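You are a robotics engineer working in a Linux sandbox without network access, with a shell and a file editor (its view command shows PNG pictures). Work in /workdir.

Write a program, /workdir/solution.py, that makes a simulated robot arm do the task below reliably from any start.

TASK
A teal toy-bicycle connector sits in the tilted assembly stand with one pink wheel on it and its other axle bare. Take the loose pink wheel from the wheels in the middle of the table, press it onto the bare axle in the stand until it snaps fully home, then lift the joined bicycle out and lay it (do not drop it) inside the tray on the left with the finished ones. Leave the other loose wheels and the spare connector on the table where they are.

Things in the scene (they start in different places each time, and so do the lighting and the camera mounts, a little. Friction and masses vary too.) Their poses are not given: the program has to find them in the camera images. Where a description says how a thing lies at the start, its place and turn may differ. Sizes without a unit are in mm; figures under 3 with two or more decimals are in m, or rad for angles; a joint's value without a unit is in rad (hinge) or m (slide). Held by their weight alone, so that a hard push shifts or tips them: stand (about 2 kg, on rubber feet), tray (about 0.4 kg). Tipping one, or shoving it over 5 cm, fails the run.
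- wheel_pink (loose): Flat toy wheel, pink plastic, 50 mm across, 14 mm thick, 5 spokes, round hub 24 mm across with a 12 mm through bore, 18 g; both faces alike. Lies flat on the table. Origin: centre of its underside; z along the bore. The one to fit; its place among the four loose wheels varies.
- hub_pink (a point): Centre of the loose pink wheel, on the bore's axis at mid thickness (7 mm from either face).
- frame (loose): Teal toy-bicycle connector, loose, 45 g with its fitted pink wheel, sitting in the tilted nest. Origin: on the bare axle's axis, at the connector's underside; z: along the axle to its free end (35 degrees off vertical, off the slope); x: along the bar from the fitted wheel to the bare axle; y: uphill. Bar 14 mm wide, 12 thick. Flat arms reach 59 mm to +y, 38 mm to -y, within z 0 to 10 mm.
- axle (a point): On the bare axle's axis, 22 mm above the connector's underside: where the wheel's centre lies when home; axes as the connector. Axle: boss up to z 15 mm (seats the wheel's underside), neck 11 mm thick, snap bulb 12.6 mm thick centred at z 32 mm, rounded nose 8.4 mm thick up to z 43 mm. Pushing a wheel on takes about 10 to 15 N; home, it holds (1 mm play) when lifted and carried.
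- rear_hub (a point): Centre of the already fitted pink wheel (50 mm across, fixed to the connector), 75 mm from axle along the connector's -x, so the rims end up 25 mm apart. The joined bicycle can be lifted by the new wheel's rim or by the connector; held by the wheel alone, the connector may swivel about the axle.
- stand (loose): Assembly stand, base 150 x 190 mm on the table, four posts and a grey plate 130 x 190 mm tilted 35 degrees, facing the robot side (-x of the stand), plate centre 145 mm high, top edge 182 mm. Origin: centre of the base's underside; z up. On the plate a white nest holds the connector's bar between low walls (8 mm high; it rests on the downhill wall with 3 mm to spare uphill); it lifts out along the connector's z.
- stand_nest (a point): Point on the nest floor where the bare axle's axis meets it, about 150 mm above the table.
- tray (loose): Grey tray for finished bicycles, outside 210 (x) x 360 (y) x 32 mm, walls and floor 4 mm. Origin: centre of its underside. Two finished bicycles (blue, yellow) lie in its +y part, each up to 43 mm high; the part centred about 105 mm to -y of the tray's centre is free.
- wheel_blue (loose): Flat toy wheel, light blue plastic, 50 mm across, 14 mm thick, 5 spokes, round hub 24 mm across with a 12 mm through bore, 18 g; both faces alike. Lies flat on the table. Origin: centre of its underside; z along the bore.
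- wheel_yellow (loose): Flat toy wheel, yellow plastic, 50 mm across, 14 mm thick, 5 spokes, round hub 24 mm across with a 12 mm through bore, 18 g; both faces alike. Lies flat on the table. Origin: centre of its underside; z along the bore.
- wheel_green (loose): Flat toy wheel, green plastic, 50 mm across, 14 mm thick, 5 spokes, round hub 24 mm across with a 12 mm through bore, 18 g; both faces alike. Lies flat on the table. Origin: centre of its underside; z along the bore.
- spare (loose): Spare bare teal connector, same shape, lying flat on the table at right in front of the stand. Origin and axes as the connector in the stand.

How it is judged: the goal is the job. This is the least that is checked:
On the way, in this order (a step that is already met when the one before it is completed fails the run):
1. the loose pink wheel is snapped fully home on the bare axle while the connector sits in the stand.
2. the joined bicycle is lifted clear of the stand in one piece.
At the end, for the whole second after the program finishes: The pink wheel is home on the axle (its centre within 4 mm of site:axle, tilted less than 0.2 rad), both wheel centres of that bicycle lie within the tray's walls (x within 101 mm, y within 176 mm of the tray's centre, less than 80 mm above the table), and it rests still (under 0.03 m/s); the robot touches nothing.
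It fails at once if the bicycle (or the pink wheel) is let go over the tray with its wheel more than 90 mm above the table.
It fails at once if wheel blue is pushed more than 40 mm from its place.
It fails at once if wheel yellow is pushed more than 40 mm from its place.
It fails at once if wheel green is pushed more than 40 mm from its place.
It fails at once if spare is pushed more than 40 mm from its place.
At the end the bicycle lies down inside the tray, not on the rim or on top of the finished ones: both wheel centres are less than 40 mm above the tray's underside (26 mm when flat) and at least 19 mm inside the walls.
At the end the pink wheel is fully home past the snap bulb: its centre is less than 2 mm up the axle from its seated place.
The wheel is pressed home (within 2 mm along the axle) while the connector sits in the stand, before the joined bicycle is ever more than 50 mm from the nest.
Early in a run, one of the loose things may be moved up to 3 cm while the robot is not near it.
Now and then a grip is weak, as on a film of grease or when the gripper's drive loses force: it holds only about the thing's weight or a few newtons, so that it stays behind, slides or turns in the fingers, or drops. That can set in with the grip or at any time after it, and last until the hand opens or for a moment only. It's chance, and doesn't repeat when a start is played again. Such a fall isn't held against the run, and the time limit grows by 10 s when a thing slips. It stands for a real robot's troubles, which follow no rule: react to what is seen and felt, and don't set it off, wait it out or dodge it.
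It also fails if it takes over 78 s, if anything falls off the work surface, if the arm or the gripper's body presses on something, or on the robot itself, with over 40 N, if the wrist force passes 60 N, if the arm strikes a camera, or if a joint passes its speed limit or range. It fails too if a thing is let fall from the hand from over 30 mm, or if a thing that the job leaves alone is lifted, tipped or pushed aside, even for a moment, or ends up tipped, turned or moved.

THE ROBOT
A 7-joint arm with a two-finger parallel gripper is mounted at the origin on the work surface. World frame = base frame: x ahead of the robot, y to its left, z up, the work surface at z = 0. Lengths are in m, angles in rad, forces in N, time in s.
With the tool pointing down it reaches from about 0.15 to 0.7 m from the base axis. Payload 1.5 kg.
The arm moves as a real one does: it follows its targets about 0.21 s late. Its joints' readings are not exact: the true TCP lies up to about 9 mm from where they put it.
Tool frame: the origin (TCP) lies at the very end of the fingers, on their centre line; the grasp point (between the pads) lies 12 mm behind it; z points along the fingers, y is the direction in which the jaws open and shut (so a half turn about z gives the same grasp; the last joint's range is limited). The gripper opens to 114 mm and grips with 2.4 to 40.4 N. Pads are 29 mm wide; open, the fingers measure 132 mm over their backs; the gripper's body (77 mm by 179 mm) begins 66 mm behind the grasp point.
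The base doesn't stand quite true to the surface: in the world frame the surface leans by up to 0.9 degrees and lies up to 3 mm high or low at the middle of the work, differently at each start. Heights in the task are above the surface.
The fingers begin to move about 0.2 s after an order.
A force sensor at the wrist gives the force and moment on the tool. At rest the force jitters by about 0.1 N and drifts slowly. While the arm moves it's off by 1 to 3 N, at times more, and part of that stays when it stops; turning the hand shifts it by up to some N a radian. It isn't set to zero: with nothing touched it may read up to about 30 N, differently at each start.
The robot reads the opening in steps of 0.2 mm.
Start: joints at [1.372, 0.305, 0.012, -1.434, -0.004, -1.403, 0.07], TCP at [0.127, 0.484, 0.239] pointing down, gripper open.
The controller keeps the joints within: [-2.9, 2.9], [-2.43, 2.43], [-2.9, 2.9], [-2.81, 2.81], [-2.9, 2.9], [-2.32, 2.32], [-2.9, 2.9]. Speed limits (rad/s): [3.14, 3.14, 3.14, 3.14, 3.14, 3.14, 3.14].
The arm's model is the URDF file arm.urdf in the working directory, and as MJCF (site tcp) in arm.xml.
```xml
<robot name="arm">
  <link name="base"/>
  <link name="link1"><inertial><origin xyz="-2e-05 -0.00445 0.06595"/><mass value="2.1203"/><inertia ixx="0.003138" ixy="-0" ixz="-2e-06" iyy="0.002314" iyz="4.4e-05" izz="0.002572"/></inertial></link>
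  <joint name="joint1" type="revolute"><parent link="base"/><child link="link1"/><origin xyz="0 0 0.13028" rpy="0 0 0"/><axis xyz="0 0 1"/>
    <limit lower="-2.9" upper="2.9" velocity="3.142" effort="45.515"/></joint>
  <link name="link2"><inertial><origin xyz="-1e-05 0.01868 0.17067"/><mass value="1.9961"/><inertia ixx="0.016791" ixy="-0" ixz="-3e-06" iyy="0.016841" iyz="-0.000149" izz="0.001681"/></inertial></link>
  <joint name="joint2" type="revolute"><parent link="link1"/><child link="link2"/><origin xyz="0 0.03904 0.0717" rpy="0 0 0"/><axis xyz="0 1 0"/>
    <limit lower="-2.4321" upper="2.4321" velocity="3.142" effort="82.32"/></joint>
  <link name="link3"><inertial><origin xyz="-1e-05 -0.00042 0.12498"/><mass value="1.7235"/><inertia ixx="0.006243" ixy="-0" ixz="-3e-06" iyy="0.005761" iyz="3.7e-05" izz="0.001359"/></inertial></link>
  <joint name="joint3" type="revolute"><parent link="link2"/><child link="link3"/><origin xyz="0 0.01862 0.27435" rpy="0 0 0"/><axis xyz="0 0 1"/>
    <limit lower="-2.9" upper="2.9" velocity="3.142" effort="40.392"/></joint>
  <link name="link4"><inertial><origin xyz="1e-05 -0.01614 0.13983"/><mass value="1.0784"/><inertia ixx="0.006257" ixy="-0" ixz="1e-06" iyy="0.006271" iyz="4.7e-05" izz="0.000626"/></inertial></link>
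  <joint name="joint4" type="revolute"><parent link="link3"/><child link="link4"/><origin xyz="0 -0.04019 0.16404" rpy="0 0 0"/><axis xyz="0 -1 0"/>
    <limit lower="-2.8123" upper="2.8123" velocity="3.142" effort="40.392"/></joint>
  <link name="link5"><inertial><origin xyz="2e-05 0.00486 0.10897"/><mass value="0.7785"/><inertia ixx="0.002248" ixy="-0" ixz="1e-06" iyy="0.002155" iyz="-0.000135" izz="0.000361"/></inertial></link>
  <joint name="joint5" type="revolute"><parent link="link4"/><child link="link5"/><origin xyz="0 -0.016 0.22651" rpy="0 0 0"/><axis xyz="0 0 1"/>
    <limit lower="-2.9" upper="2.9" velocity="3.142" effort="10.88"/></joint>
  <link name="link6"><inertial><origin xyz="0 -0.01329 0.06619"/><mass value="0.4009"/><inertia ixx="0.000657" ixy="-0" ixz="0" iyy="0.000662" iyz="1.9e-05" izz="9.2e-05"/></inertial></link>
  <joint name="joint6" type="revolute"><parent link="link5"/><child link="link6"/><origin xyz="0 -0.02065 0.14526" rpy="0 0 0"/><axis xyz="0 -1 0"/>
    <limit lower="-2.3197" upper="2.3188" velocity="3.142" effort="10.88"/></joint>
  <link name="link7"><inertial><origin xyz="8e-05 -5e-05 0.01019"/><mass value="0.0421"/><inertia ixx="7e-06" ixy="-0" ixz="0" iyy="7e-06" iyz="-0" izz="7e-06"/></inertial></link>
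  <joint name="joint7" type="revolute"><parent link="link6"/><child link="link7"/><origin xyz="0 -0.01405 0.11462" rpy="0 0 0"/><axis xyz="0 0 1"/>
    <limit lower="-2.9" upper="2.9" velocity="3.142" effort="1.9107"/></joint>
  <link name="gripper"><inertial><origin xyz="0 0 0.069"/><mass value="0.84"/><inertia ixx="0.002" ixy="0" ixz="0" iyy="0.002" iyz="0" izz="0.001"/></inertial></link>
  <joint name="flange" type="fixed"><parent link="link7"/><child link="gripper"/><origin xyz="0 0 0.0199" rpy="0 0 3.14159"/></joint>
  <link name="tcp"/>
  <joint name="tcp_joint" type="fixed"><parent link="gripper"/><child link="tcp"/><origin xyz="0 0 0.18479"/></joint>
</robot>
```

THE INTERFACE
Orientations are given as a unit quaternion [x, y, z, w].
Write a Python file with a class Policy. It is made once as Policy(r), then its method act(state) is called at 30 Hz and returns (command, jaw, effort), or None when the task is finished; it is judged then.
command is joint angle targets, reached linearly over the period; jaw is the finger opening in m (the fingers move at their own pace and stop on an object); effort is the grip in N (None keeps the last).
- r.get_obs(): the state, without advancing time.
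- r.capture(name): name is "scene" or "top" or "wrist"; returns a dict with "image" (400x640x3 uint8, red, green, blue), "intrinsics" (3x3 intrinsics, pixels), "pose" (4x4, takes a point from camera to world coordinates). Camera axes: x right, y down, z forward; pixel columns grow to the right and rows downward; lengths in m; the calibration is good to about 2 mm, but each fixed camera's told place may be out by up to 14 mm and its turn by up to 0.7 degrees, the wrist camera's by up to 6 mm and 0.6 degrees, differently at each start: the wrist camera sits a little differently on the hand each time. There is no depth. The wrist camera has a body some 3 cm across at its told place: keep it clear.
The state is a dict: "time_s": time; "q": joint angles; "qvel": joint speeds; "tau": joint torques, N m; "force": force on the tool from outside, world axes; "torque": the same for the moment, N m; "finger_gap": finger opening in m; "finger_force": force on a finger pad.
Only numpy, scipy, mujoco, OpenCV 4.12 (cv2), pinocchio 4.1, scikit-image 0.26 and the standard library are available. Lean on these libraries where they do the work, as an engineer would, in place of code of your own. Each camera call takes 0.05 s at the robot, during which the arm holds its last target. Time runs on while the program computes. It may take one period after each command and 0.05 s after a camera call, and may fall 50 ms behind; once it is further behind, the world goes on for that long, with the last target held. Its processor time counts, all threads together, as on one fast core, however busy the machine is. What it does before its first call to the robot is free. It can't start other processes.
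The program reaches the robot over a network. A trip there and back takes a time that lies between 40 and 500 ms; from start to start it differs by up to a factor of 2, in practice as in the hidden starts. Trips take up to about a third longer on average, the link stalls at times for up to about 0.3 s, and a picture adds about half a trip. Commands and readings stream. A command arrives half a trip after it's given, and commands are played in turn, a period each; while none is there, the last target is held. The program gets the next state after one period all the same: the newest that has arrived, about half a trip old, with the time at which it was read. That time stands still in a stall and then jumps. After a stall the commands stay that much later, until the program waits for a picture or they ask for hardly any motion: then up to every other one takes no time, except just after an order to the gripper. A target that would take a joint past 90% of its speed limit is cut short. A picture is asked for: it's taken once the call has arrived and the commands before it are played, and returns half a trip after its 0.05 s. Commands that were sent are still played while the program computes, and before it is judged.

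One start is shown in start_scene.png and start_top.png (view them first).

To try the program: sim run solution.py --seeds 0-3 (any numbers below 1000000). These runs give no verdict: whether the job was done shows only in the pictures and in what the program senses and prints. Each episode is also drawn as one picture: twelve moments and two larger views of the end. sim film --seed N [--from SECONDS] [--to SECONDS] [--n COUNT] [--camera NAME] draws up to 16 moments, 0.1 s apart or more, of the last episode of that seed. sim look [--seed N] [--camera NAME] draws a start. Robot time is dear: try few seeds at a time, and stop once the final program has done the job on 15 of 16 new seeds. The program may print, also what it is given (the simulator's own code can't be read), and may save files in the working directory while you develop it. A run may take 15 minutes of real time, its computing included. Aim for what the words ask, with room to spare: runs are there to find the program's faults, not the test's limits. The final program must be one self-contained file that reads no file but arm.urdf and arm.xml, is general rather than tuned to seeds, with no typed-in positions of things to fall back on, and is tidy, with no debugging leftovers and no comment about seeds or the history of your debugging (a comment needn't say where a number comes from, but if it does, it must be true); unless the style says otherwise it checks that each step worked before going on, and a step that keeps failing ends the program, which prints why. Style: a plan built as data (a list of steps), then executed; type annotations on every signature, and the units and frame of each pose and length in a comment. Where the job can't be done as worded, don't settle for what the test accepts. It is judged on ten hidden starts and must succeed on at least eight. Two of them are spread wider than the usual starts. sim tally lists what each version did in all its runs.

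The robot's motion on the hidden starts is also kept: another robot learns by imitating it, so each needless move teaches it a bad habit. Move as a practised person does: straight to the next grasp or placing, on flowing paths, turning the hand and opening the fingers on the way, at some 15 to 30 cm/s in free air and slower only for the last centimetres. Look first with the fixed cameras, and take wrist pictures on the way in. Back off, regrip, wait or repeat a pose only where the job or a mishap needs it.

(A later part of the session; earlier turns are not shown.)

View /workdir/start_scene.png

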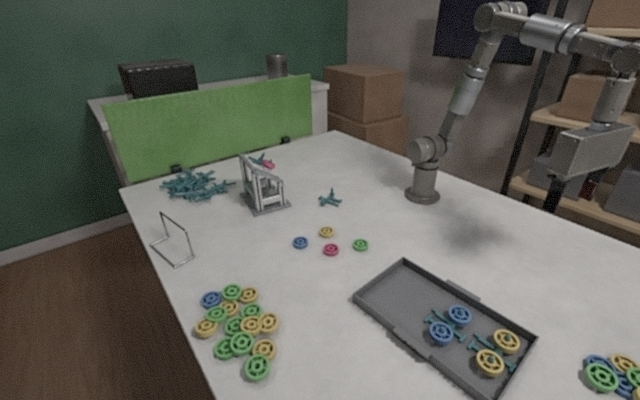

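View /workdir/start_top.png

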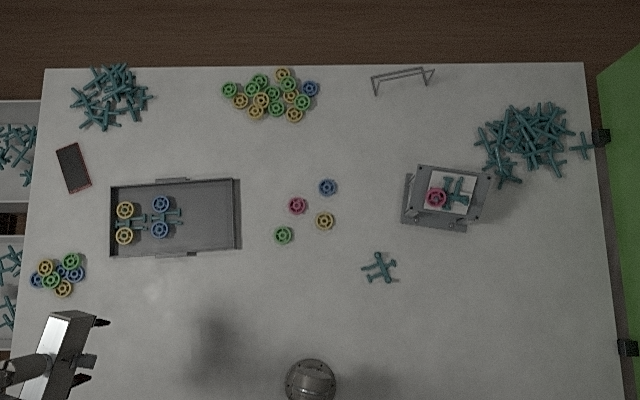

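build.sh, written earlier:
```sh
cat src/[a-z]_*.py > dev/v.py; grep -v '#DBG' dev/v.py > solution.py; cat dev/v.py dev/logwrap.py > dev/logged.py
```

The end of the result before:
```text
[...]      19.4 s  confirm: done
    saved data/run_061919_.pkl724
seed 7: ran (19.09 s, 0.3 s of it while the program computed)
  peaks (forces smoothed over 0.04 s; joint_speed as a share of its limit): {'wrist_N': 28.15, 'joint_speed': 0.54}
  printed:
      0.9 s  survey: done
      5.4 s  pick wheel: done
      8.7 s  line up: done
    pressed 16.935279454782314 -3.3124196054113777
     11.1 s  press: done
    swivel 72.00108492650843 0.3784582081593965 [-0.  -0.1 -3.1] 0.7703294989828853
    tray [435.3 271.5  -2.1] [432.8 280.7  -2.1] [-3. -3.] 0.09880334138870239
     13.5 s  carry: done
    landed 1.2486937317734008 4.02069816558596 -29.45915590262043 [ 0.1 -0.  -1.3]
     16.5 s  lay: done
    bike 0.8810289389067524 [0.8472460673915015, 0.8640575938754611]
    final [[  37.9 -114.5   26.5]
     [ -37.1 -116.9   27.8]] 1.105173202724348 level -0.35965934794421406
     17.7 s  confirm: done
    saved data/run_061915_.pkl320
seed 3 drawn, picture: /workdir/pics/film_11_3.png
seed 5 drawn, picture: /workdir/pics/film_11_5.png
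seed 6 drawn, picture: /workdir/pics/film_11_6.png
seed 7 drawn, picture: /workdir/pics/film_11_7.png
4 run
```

```bash
cd /workdir; python - <<'E'
import sys;sys.path.insert(0,'dev')
from show import *
Ps=[]
for f in ['061914_.pkl642','061912_.pkl240','061919_.pkl724','061915_.pkl320']:
    L,P,X=load('data/run_'+f);Ps+=P[-3:]
    print(f,X['wheel'][:3,3]*1e3-(0,0,7),X['connector'][:3,3]*1e3-(0,0,150),X['bicycle'][:3,3]*1e3-(0,0,4))
    i=P[-2]['i'];f0=L[i+40][0]['force']
    for s,q,j,e in L[i+40::3]: print('  %.2f cmd %.1f meas %.1f'%(s['time_s'],fk(q)[2,3]*1e3,fk(s['q'])[2,3]*1e3),s['force']-f0,round(s['finger_gap']*1e3),j) if f[-3:] in('240','320') else 0
sheet(Ps)
E
```

View /tmp/a.png

```text
061914_.pkl642 [505.   -3.8  -6. ] [ 584.4 -312.9   -5. ] [410.3 254.   -6.1]
061912_.pkl240 [521.7  43.2  -5. ] [ 509.7 -275.    -6.8] [450.7 323.8  -0.1]
  15.39 cmd 26.1 meas 54.8 [0. 0. 0.] 50 0.0
  15.48 cmd 24.9 meas 41.9 [-0.7  0.5  0.3] 50 0.0
  15.60 cmd 23.7 meas 33.6 [-0.2  0.5  0.5] 50 0.0
  15.68 cmd 22.5 meas 30.6 [-0.3 -0.6  1.1] 50 0.0
  15.79 cmd 21.3 meas 28.2 [-0.2  0.1  1.2] 50 0.0
  15.90 cmd 20.1 meas 26.6 [-0.5 -0.4  1.5] 50 0.0
  16.00 cmd 18.9 meas 25.2 [-0.3 -0.3  1.8] 50 0.0
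  16.10 cmd 17.7 meas 23.9 [-0.2 -0.2  2.1] 50 0.0
  16.18 cmd 16.5 meas 22.8 [-0.3 -0.2  1.9] 50 0.0
  16.29 cmd 16.0 meas 21.8 [-0.3  0.   6.2] 50 0.066
  16.40 cmd 19.6 meas 21.7 [-0.6  0.1 10.6] 50 0.066
  16.48 cmd 21.8 meas 21.6 [-0.5  0.3 13.6] 50 0.066
  16.60 cmd 21.8 meas 21.6 [-1.4 -0.1 17.2] 50 0.066
  16.69 cmd 21.8 meas 21.5 [-2.1 -0.  18.3] 50 0.066
  16.80 cmd 21.8 meas 20.3 [-0.9 -0.   1.9] 52 0.066
  16.89 cmd 22.7 meas 19.6 [-0.5 -0.   2.5] 60 0.066
  17.00 cmd 29.5 meas 19.5 [0.  0.1 1.9] 65 0.066
  17.08 cmd 42.9 meas 19.6 [-0.3 -0.1  2.2] 66 0.066
  17.17 cmd 64.9 meas 19.9 [ 0.2 -0.2  2.1] 66 0.066
  17.28 cmd 90.7 meas 20.5 [-0.2  0.1  1.9] 66 0.066
  17.39 cmd 109.6 meas 22.1 [-0.7  0.4  1.8] 66 0.066
  17.48 cmd 119.5 meas 29.1 [-0.3 -0.7  1.2] 66 0.066
  17.59 cmd 121.8 meas 45.8 [-0.7 -0.6  1.7] 66 0.066
061919_.pkl724 [ 568.4 -113.8   -2.6] [ 539.6 -380.7   -1.8] [553.7 282.7  -1.8]
061915_.pkl320 [420.4  42.2  -2.1] [ 529.3 -212.1   -3.2] [464.2 164.5  -0.4]
  14.78 cmd 29.1 meas 81.9 [0. 0. 0.] 50 0.0
  14.88 cmd 27.9 meas 61.6 [ 0.4  0.1 -0.5] 50 0.0
  14.99 cmd 26.7 meas 45.1 [-0.8 -0.8 -0.9] 50 0.0
  15.09 cmd 25.5 meas 36.3 [ 0.7 -0.7 -0.3] 50 0.0
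  15.19 cmd 24.3 meas 32.3 [ 0.5 -0.2 -0.9] 50 0.0
  15.29 cmd 23.1 meas 30.1 [ 0.7 -0.9 -0.7] 50 0.0
  15.39 cmd 21.9 meas 28.5 [ 0.8 -0.7 -0.2] 50 0.0
  15.49 cmd 20.7 meas 27.1 [ 0.6 -0.4 -0.3] 50 0.0
  15.59 cmd 19.5 meas 25.8 [-0.  -0.6 -0.4] 50 0.0
  15.69 cmd 18.3 meas 24.5 [ 0.4 -0.7 -0.6] 50 0.0
  15.78 cmd 17.1 meas 23.4 [ 0.6 -0.6 -0.2] 50 0.0
  15.90 cmd 15.9 meas 22.1 [ 0.3 -0.3  1.5] 50 0.0
  15.97 cmd 18.1 meas 22.0 [-0.  -0.1  6.5] 50 0.066
  16.09 cmd 21.8 meas 21.9 [-0.4 -0.1 11.9] 50 0.066
  16.18 cmd 22.1 meas 21.9 [-1.4 -0.  15.7] 50 0.066
  16.29 cmd 22.1 meas 21.8 [-2.8  0.  20.2] 50 0.066
  16.34 cmd 22.1 meas 21.8 [-2.7 -0.4 20.2] 50 0.066
  16.50 cmd 22.3 meas 20.0 [ 0.6 -0.6  0.7] 57 0.066
  16.57 cmd 26.7 meas 19.8 [ 0.4 -0.5  0.3] 64 0.066
  16.68 cmd 37.9 meas 19.9 [ 0.9 -0.4  0.3] 66 0.066
  16.78 cmd 57.0 meas 19.9 [ 0.5 -0.6  0.3] 66 0.066
  16.88 cmd 82.8 meas 20.0 [ 0.8 -0.7 -0.3] 66 0.066
  16.99 cmd 104.6 meas 21.2 [ 0.4 -0.7 -0.7] 66 0.066
  17.08 cmd 117.5 meas 26.5 [ 0.8 -0.2 -1.1] 66 0.066
  17.14 cmd 121.8 meas 32.8 [ 0.5 -0.8 -0.3] 66 0.066
```

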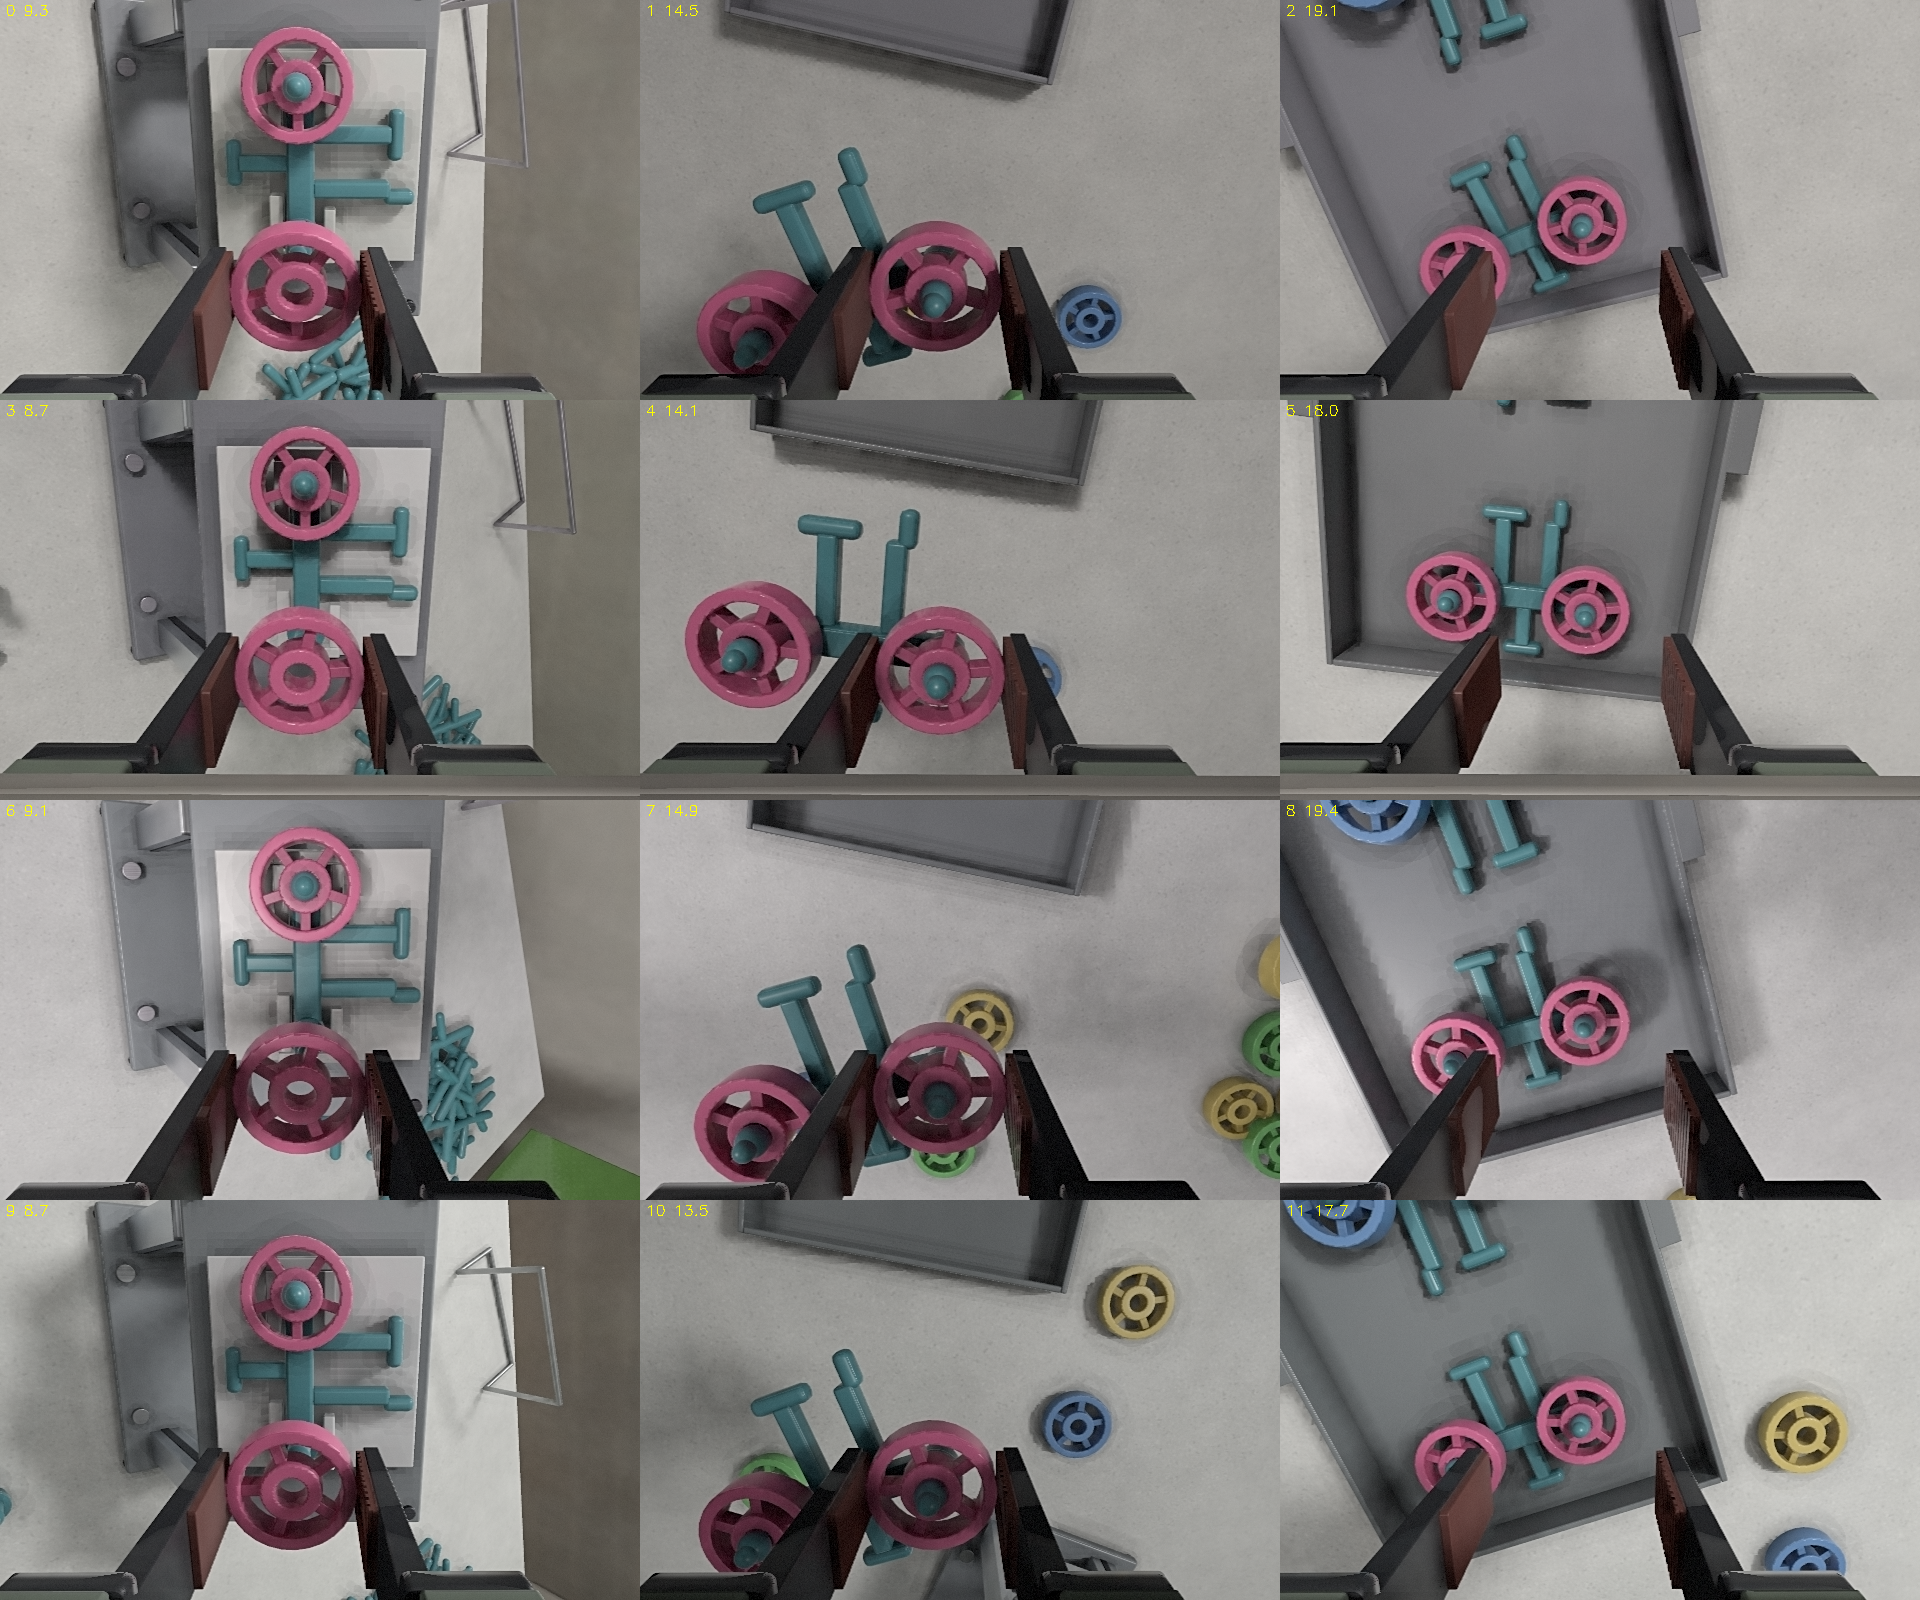

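```bash
cd /workdir; PYTHONPATH=dev python - <<'E'
from ed import *
sub(J,"-TRAY_HALF[1] - 0.055, 0))","-TRAY_HALF[1] - 0.025, 0))")
sub(J,"heading(self.tray[:3, 1]) + 0.2)","heading(self.tray[:3, 1]))")
sub(J,"TOUCH_SPEED = 0.012","TOUCH_SPEED = 0.010")
sub(J,"(0, 0, 9 * MM)","(0, 0, 8 * MM)")
sub(J,"sag[2] > 15 * MM","sag[2] > 25 * MM")
sub(J,"SEAT_Z - 5.5 * MM","SEAT_Z - 5 * MM")
sub(J,"            fit = fit_shape(picture, WHEEL, guess, spread, (8, 8, 5, 3, 2), hidden)\n","""            moved = fit_shape(picture, WHEEL, guess, spread, (8, 8, 5, 3, 2), hidden)
            fit = moved if moved.support > fit.support + 0.15 else fit
""")
sub(J,"        if fit.support < 0.55:\n            raise Mishap(\"the wheel is not","        print('  held',round(fit.support,2),relative(picture.tool,fit.pose)[:3,3]*1e3,round(np.degrees(lean(relative(picture.tool,fit.pose)@FLIP)),1))  #DBG\n        if fit.support < 0.55:\n            raise Mishap(\"the wheel is not")
sub(J,"            if fit.support > 0.55:\n                self.connector","            print('  conn',round(fit.support,2),relative(guess,fit.pose)[:3,3]*1e3)  #DBG\n            if fit.support > 0.55:\n                self.connector")
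E
cat >> dev/logwrap.py <<'E'
_now={'step':None,'n':0}
def _tag(st):
    def run(job):
        _now.update(step=st.name,n=0); yield from st.run(job)
    return replace(st,run=run)
PLAN[:]=[_tag(st) for st in PLAN]
FAULTS=[]
def _tamper(s,st,o):
    _now['n']+=1; q,j,e=o
    if j>0: s.weak=False
    for f in list(FAULTS):
        if f[0]==_now['step'] and _now['n']==f[1]:
            FAULTS.remove(f); print('INJECT',f,st['time_s'])
            if f[2]=='weak': s.weak=True
            else: s.opened=f[3] if len(f)>3 else 14
    if getattr(s,'opened',0)>0: s.opened-=1; j=.058
    if getattr(s,'weak',False): e=2.4
    return q,j,e
Policy.tamper=_tamper
E
cat > inj.sh <<'E'
# usage: inj.sh seeds "fault list"
(cat dev/logged.py; echo "FAULTS[:]=[$2]") > dev/fault.py; sim run dev/fault.py --seeds $1
E
sh build.sh; sh inj.sh 8 "('line up',1,'open',20),('press',5,'weak'),('carry',1,'open',20)"
```

```text
seed 8: ran (32.06 s, 0.18 s of it while the program computed)
  peaks (forces smoothed over 0.04 s; joint_speed as a share of its limit): {'wrist_N': 16.51, 'joint_speed': 0.3}
  printed:
      0.8 s  survey: done
      5.9 s  pick wheel: done
    INJECT ('line up', 1, 'open', 20) 5.8917
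      6.7 s  line up: the wheel slipped out of the fingers
     10.1 s  pick wheel: done
      held 0.93 [ 0.2  0.  -4.4] 0.3
      conn 0.91 [ 0.4  0.5 -4.4]
      held 0.9 [-0.2 -0.1 -3.8] 0.6
      conn 0.89 [-0.8 -0.3  0.3]
     13.4 s  line up: done
    INJECT ('press', 5, 'weak') 13.5
    pressed 4.9304906348217665 -6.072951288330193
     16.1 s  press: the wheel did not seat (5 N, hand -6.1 mm off)
      held 0.99 [  0.   -0.1 -10.1] 0.8
    pressed 16.38859419701995 -2.124032431729435
     18.8 s  press: done
    INJECT ('carry', 1, 'open', 20) 18.8167
     19.6 s  carry: the bicycle slipped out of the fingers
    bike 0.7404580152671756 [0.8284051330001266, 0.8454844863326462]
      held 0.93 [-1.3 -0.2 -2.6] 0.7
    swivel 99.99962449975357 0.5905290402864155 [-1.3 -0.2 -2.6] 0.6994617825179036
    tray [460.1 350.9  -4.1] [449.  369.5  -4.1] [-3. -3.] 0.08636163175106049
     26.6 s  carry: done
    landed 0.16331767969024122 3.1457901190243494 9.999999999999837 [-0.   0.1  0.2]
     29.6 s  lay: done
    bike 0.8456973293768546 [0.98128135116012, 0.9984283800478335]
    final [[  37.5 -114.6   26.3]
     [ -37.4 -118.4   27.3]] 0.8341511716993065 level -3.716364904693082
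     30.7 s  confirm: done
    saved data/run_062118_.pkl91
seed 8 drawn, picture: /workdir/pics/film_12_8.png
1 run
```

```bash
cd /workdir; sh inj.sh 9 "('line up',28,'open'),('carry',1,'weak')"; sh inj.sh 10 "('carry',45,'open')"
```

```text
seed 9: ran (27.34 s, 0.05 s of it while the program computed)
  peaks (forces smoothed over 0.04 s; joint_speed as a share of its limit): {'wrist_N': 19.59, 'joint_speed': 0.43}
  printed:
      0.6 s  survey: done
      5.4 s  pick wheel: done
    INJECT ('line up', 28, 'open') 6.2667
      7.1 s  line up: the wheel slipped out of the fingers
     11.8 s  pick wheel: done
      held 0.97 [-0.8 -0.1 -3.3] 1.3
      conn 0.94 [-0.2  0.2 -2.7]
      held 0.96 [-0.8 -0.2 -3.2] 1.3
      conn 0.96 [ 0.5 -0.7 -0. ]
     15.1 s  line up: done
    pressed 16.332813286273208 -2.4340229736316346
     17.4 s  press: done
    INJECT ('carry', 1, 'weak') 17.375
      held 1.0 [-1.4 -0.2 -5.1] 38.0
    swivel 159.94593342981636 0.7134932718778911 [-1.4 -0.2 -5.1] 38.04422153260037
    tray [383.5 265.4  -2. ] [371.5 256.4  -2. ] [0. 0.] 0.06994781643152237
     19.9 s  carry: done
    landed -3.5797789405222145 4.226657013025426 73.99999999999208 [-23.8   6.9  57.7]
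     24.7 s  lay: done
    bike 0.9590163934426229 [0.9999336313318323, 0.9985646486834243]
    final [[  35.2 -114.7   29.3]
     [ -39.7 -111.2   31.4]] 1.7020694526977305 level -2.2165635701443756
     25.9 s  confirm: done
    saved data/run_062229_.pkl336
seed 9 drawn, picture: /workdir/pics/film_13_9.png
1 run
seed 10: ran (21.78 s, 0.46 s of it while the program computed)
  peaks (forces smoothed over 0.04 s; joint_speed as a share of its limit): {'wrist_N': 24.71, 'joint_speed': 0.48}
  printed:
      0.7 s  survey: done
      5.1 s  pick wheel: done
      held 0.98 [-0.5 -0.1 -2.8] 0.8
      conn 0.95 [-0.5  0.3 -5.3]
      held 0.97 [-0.7 -0.2 -2.4] 1.0
      conn 0.97 [-0.1  0.3  0.4]
      8.9 s  line up: done
    pressed 16.15658598601509 -2.80631220415329
     11.5 s  press: done
    INJECT ('carry', 45, 'open') 12.9583
     13.8 s  carry: the bicycle slipped out of the fingers
    bike 0.5 [0.7348234918382432, 0.7182101496943721]
     16.3 s  carry: the bicycle does not lie so that it can be gripped
    bike 0.5506329113924051 [0.7481235221580222, 0.7670942235876013]
     18.9 s  carry: the fingers met something on the way down
    bike 0.5 [0.14130326995143183]
     20.4 s  carry: the bicycle does not lie so that it can be gripped
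    Stopped: 'carry' keeps failing, last because the bicycle does not lie so that it can be gripped.
    saved data/run_062315_.pkl39
seed 10 drawn, picture: /workdir/pics/film_14_10.png
1 run
```

```bash
cd /workdir; python - <<'E'
import sys;sys.path.insert(0,'dev')
from show import *
L,P,X=load('data/run_062229_.pkl336');Ps=P[-2:]
L,P,X=load('data/run_062315_.pkl39');Ps+=P[5:]
sheet(Ps)
E
```

View /tmp/a.png

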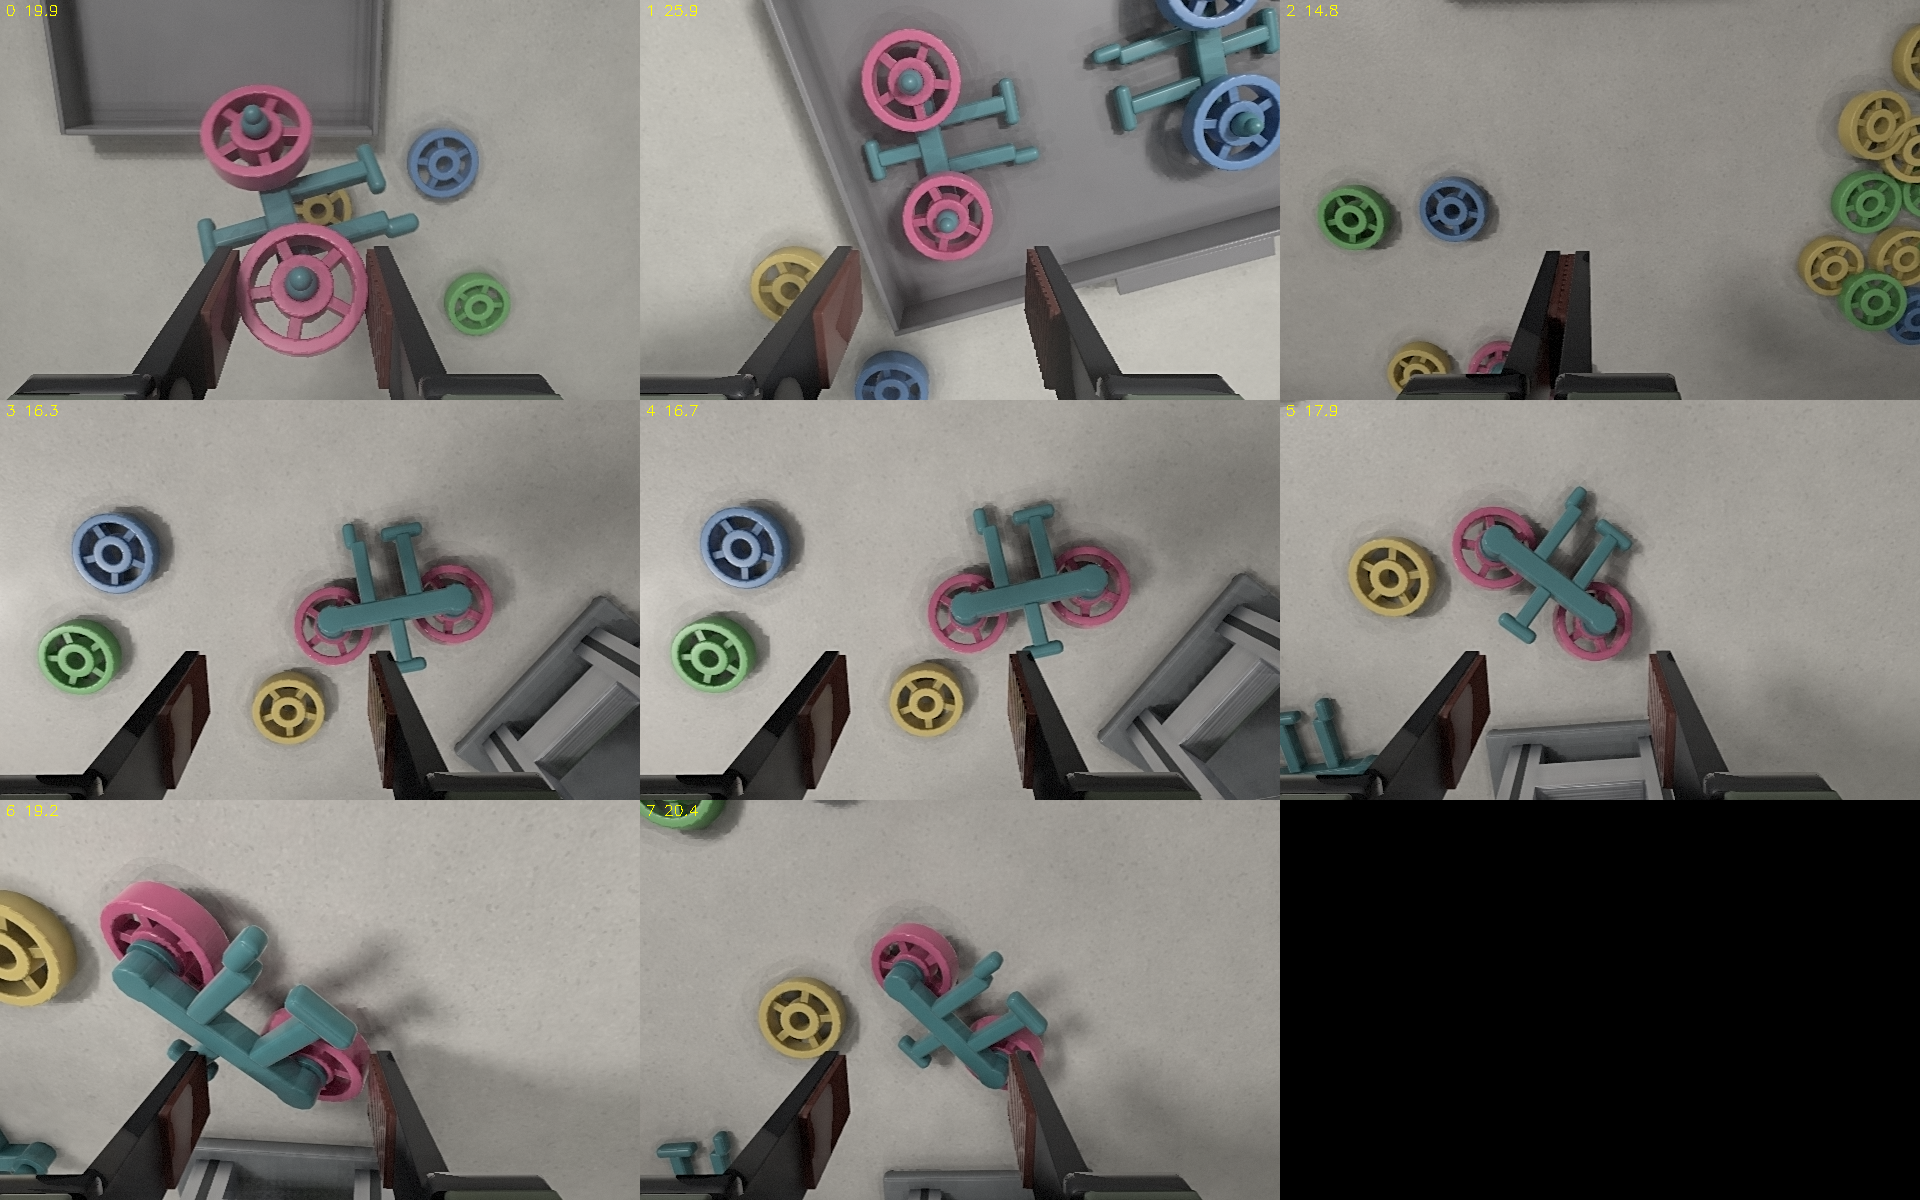

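```bash
cd /workdir; PYTHONPATH=dev python - <<'E'
from ed import *
sub(B,'BICYCLE = HALF_BICYCLE + wheel_shape("pink", 0, 22)','BICYCLE = replace(HALF_BICYCLE + wheel_shape("pink", 0, 22), marks=np.zeros((0, 3, 3)))  # either way up')
sub(A,"SEAT_Z = 22 * MM ","BAR_LENGTH = 90 * MM\nSEAT_Z = 22 * MM ")
sub(A,"# The things (m).","REACH = 0.8                          # m: nothing the job needs lies further from the base\n\n# The things (m).")
sub(C,"np.linspace(-0.95, 0.95, 40)","np.linspace(-0.95, 0.95, 30)")
sub(C,''', "blue": rgb[..., 2] - rgb[..., 0] - 10,
                "dark"''',', "dark"')
sub(C,'"blue": (100, 118), ','')
sub(J,"OPEN = 66 * MM                       # jaw opening round a wheel\n","JAW_ROOM = 16 * MM                   # the jaws open this much wider than what they grip\n")
sub(J,"        self.held = NOMINAL_HOLD             #","        self.width = 2 * WHEEL_RADIUS        # m: of what is, or is to be, between the fingers\n        self.held = NOMINAL_HOLD             #")
sub(J,"        self.bicycle = np.eye(4)             # world: the connector where it was laid or found\n","        self.overturned: Array | None = None  # tool frame: the connector, if held upside down\n        self.top_corrected = False           # whether the top camera's offset has been taken out\n")
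sub(J,"return not 44 * MM < self.arm.gap < 56 * MM","return abs(self.arm.gap - self.width) > 6 * MM")
sub(J,"- (15 * MM, OPEN / 2 + 9 * MM)","- FINGER_SWEEP")
sub(J,"GRIP_DEPTH = 4","FINGER_SWEEP = np.array([15 * MM, WHEEL_RADIUS + JAW_ROOM / 2 + 9 * MM])  # tool x, y: open round a wheel\nGRIP_DEPTH = 4")
sub(J,"        low = start[2, 3] < self.table + 0.07 and distance(start, goal) > 0.13\n        if not low and","        if start[2, 3] > self.table + 0.07 and")
between(J,"        if blocked:","    # -- steps",'''        if blocked:
            yield from arm.ease_off()
            raise Mishap("the fingers met something on the way down")
        yield from self.grip()

    def grip(self) -> Motion:
        """Close the fingers; a grip that feels weak is taken once more."""
        arm = self.arm
        self.held = NOMINAL_HOLD

        def closed() -> bool:
            firm = arm.gap < self.width + 3 * MM and arm.state["finger_force"] > GRIP / 3
            return firm or arm.gap < self.width - 6 * MM

        for last_try in (False, True):
            arm.jaw, arm.effort = 0.0, GRIP
            if (yield from arm.wait(closed, 1.5)) or last_try:
                break
            yield from self.release()
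        if self.lost_grip():
            raise Mishap(f"the fingers closed to {arm.gap / MM:.0f} mm, not {self.width / MM:.0f}")

    def release(self) -> Motion:
        """Open the fingers and wait until they are clear of what they held."""
        arm = self.arm
        arm.jaw, arm.effort = self.width + JAW_ROOM, GRIP
        if not (yield from arm.wait(lambda: arm.gap > self.width + 4 * MM, 2.5)):
            raise Mishap("the fingers did not open")

''')
between(J,"        middle = top.on_plane","        if contrast < 0.08",'''        left_half = shift(REACH / 2, REACH / 2)
        self.tray, contrast = find_tray(top, left_half, REACH / 2, np.radians(np.arange(-36, 37, 4)), 6 * MM)
''')
sub(J,"        self.wheel = fit.pose\n        if lean","""        if not self.top_corrected:
            offset = shift(*(fit.pose - self.wheel)[:2, 3], fit.pose[2, 3] - WHEEL_HALF)
            self.connector, self.tray = offset @ self.connector, offset @ self.tray
            self.top_corrected = True
        self.wheel = fit.pose
        if lean""")
sub(J,"        arm.jaw = OPEN\n        grasp, _","        self.width, self.overturned = 2 * WHEEL_RADIUS, None\n        arm.jaw = self.width + JAW_ROOM\n        grasp, _")
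sub(J,"            return push() > SEAT_FORCE and -6 * MM < above_seat(arm.tool) < 1.5 * MM","""            slack = 2.5 * MM if push() > PRESS_LIMIT - 4 else 0.0
            return push() > SEAT_FORCE and -6 * MM < above_seat(arm.tool) < slack""")
between(J,"        self.see_held_wheel(picture)\n        if not self.see_swivel","        guess = shift(z=self.table",'''        if self.overturned is None:
            self.see_held_wheel(picture)
            if not self.see_swivel(picture):
                raise Mishap("the connector is not seen on the lifted wheel")
        bicycle = picture.tool @ self.hanging()
        hidden = self.hand_mask(picture) | picture.cover(apply(bicycle, part) for _, part in BICYCLE.solids)
''')
sub(J,"    def see_swivel(",'''    def hanging(self) -> Array:
        """Pose (tool frame) of the carried bicycle's connector."""
        return self.held @ self.swivel if self.overturned is None else self.overturned

    def see_swivel(''')
between(J,"        level = pose_of(self.held","        # A bicycle that has sagged",'''        level, underside = self.overturned, NOSE_Z  # tool frame: the connector, were it lying flat
        if level is None:
            level, underside = pose_of(self.held[:3, 3]) @ FLIP @ self.swivel, 0.0
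        bar = heading((start @ level)[:3, 0])
        twist = (heading(self.tray[:3, 0]) - bar + np.pi / 2) % np.pi - np.pi / 2
        goal = hand_down((0, 0, 0), heading(start[:3, 0]) + twist)
        goal[:3, 3] = apply(self.tray, TRAY_FREE + (0, 0, TRAY_WALL)) \\
            - apply(goal @ level, BICYCLE_MIDDLE + (0, 0, underside))
''')
sub(J,"apply(goal @ self.held @ self.swivel, far_end)","apply(goal @ self.hanging(), far_end)")
sub(J,'''        landed = yield from arm.follow(feel''','''        yield from arm.follow(feel''')
sub(J,'''        if not landed:
            raise Mishap("the tray's floor was not felt")
''','')
sub(J,'''            raise Mishap("the bicycle met something above the tray's floor")
        self.tray = shift(z=arm.tool[2, 3] - goal[2, 3]) @ self.tray
        arm.jaw = OPEN
''','''            yield from arm.ease_off()
            raise Mishap("the bicycle slipped or met something above the tray's floor")
        arm.jaw = self.width + JAW_ROOM
''')
sub(J,"        self.bicycle = found\n","")
sub(J,"(hubs[:, 2] < TRAY_WALL + SEAT_Z + 7 * MM).all())","(hubs[:, 2] < TRAY_WALL + SEAT_Z + 12 * MM).all()\n                    and abs(hubs[0, 2] - hubs[1, 2]) < 7 * MM)")
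between(J,"        hidden, best = self.hand_mask(picture), Fit","    def sightings",'''        hidden, wheels = self.hand_mask(picture), self.sightings(picture, joined=True)
        if not wheels:
            return None
        best = Fit(np.eye(4), 0.0)
        for roll in spins(RESTING_ROLLS, "X"):
            about = np.concatenate([spins(np.arange(0, 360, 4)) @ roll @ shift(x, 0, -SEAT_Z)
                                    for x in (0, WHEELBASE)])
            guess = best_match(picture, BICYCLE, np.concatenate([wheel @ about for wheel in wheels]), hidden)
            fit = fit_shape(picture, BICYCLE, guess.pose, [0.015] * 3 + [0.15] * 3, (12, 8, 5, 3, 2, 2), hidden)
            print("bike",round(guess.support,2),round(fit.support,2),round(np.degrees(lean(fit.pose))))  #DBG
            best = max(best, fit, key=lambda option: option.support)
            if best.support > 0.72:
                break
        return best.pose if best.support > 0.58 else None

''')
sub(J,"NOMINAL_HOLD = shift","RESTING_ROLLS = np.array([0, 148, -148])  # degrees about its bar at which a bicycle can lie\nNOMINAL_HOLD = shift")
sub(J,"< 0.75:\n                poses","< REACH:\n                poses")
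sub(J,"        arm.jaw = OPEN\n        for cameras","        arm.jaw = 2 * WHEEL_RADIUS + JAW_ROOM\n        for cameras")
sub(J,'''        if (yield from self.take_stock()):
            picture = arm.look("wrist")
            if self.try_to(self.see_held_wheel, picture):
                if self.see_swivel''','''        if (yield from self.take_stock()):
            if self.overturned is not None and not self.lost_grip():
                return "carry"
            picture = arm.look("wrist")
            if self.try_to(self.see_held_wheel, picture):
                if self.see_swivel''')
sub(J,'''        wheel = found @ shift(z=SEAT_Z)
''','''        if lean(found) > np.pi / 2:
            yield from self.grip_overturned(found)
            return "carry"
        wheel = found @ shift(z=SEAT_Z)
''')
sub(J,"    @staticmethod\n    def try_to",'''    def grip_overturned(self, bicycle: Array) -> Motion:
        """Take a bicycle that lies on its wheels (connector pose, world) by the ends of its bar."""
        arm = self.arm
        grasps = bicycle @ shift(-WHEELBASE / 2, 0, 11 * MM) @ spins(np.array([90, -90]))
        bearing = heading(bicycle[:3, 3])
        usable = [grasp for grasp in grasps if abs(heading(grasp[:3, 0]) - bearing) < 2.5
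                  and self.stand_clearance(apply(grasp, HAND_BODY)).min() > 5 * MM]
        if not usable or lean(bicycle @ FLIP) > 0.8:
            raise Mishap("there is no room for the hand at the overturned bicycle")
        grasp = min(usable, key=lambda pose: abs(heading(pose[:3, 0]) - heading(arm.target[:3, 0])))
        self.width, self.overturned = BAR_LENGTH, relative(grasp, bicycle)
        arm.jaw = self.width + JAW_ROOM
        yield from self.close_in(grasp)

    @staticmethod
    def try_to''')
sub(F,"attempts: int = 4","attempts: int = 5")
E
sh build.sh; cat > dev/t5.py <<'E'
from show import *
import time
L,P,X=load('data/run_062315_.pkl39')
def pic(c,X):
    T=c['pose']@np.linalg.inv(X['told']);return Picture(c['image'],c['intrinsics'],T@X['mount'],T)
j=Job(Arm(None));j.connector=X['connector'];j.table=X['wheel'][2,3]*0-.004
for c in P[6:]:
    j.arm.state=c['st'];t=time.time();b=j.see_bicycle(pic(c,X));print(None if b is None else b[:3,3]*1e3,time.time()-t)
for f in sorted(glob.glob('data/run_*'))[1:]:
    L,P,X=load(f);Q=np.array([l[1] for l in L]);print(f,'q max',np.abs(Q).max(0).round(2).tolist(),'min|q6|',np.abs(Q[:,5]).min().round(2))
E
python dev/t5.py; sed -i 's/j.tray,sc=find_tray.*;t=time/j.tray,sc=find_tray(p,shift(.4,.4),.4,np.radians(np.arange(-36,37,4)),.006);t=time/' dev/t3.py; python dev/t3.py
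```

```text
bike 0.73 0.47 7
bike 0.18 0.45 151
bike 0.8 0.92 152
[517.  -36.5  36.9] 0.15337467193603516
bike 0.74 0.49 9
bike 0.22 0.41 166
bike 0.8 0.92 152
[516.9 -36.6  36.6] 0.13665246963500977
bike 0.76 0.53 13
bike 0.38 0.41 161
bike 0.81 0.87 152
[516.9 -36.7  36.3] 0.16077232360839844
bike 0.0 0.15 6
bike 0.57 0.62 154
bike 0.16 0.16 150
[509.1 -57.7  36.3] 0.14289164543151855
bike 0.16 0.3 14
bike 0.49 0.62 150
bike 0.22 0.2 147
[504.2 -31.8  35.9] 0.16489100456237793
data/run_061433_.pkl642 q max [1.37, 0.63, 0.36, 1.92, 0.53, 1.4, 2.41] min|q6| 0.59
data/run_061434_.pkl944 q max [1.37, 0.62, 0.35, 1.95, 0.2, 1.4, 2.47] min|q6| 0.39
data/run_061436_.pkl421 q max [1.37, 0.87, 0.33, 1.91, 0.42, 1.4, 1.5] min|q6| 0.45
data/run_061912_.pkl240 q max [1.37, 0.61, 0.34, 2.02, 0.43, 1.4, 2.18] min|q6| 0.46
data/run_061914_.pkl642 q max [1.37, 0.63, 0.36, 1.86, 0.53, 1.4, 2.41] min|q6| 0.59
data/run_061915_.pkl320 q max [1.37, 0.51, 0.35, 2.04, 0.34, 1.4, 2.0] min|q6| 0.39
data/run_061919_.pkl724 q max [1.37, 0.75, 0.3, 1.86, 0.37, 1.4, 2.09] min|q6| 0.53
data/run_062118_.pkl91 q max [1.37, 0.64, 0.3, 1.9, 0.2, 1.4, 1.8] min|q6| 0.41
data/run_062229_.pkl336 q max [1.37, 0.56, 0.31, 2.32, 0.22, 1.4, 2.43] min|q6| 0.38
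data/run_062315_.pkl39 q max [1.37, 0.73, 0.28, 1.91, 0.6, 1.4, 2.56] min|q6| 0.64
1 [ 474.6 -410.9  150. ] -2 0.84 [array([427. ,  58.1,   7. ])] [526. 460.   0.] 4 0.29 0.15 88 200
2 [ 523.  -286.1  150. ] -32 0.76 [array([ 460.8, -103.1,    7. ])] [502. 370.   0.] -4 0.18 0.15 128 40
3 [ 574.7 -332.1  150. ] -10 0.76 [array([499.8,  -8.3,   7. ])] [418. 370.   0.] -4 0.17 0.25 80 21
4 [ 526.9 -271.2  150. ] -46 0.79 [array([640.7,  46. ,   7. ])] [448. 340.   0.] -4 0.33 0.28 44 35
5 [ 498.1 -261.6  150. ] -18 0.85 [array([526.9,  58.5,   7. ])] [424. 484.   0.] 0 0.26 0.18 72 48
6 [ 499.7 -365.8  150. ] -26 0.57 [array([529.3, -95. ,   7. ])] [550. 418.   0.] -8 0.3 0.16 64 85
0 [ 460.3 -407.7  150. ] -10 0.76 [array([484.5,  37. ,   7. ])] [460. 394.   0.] 0 0.25 0.13 80 155
```

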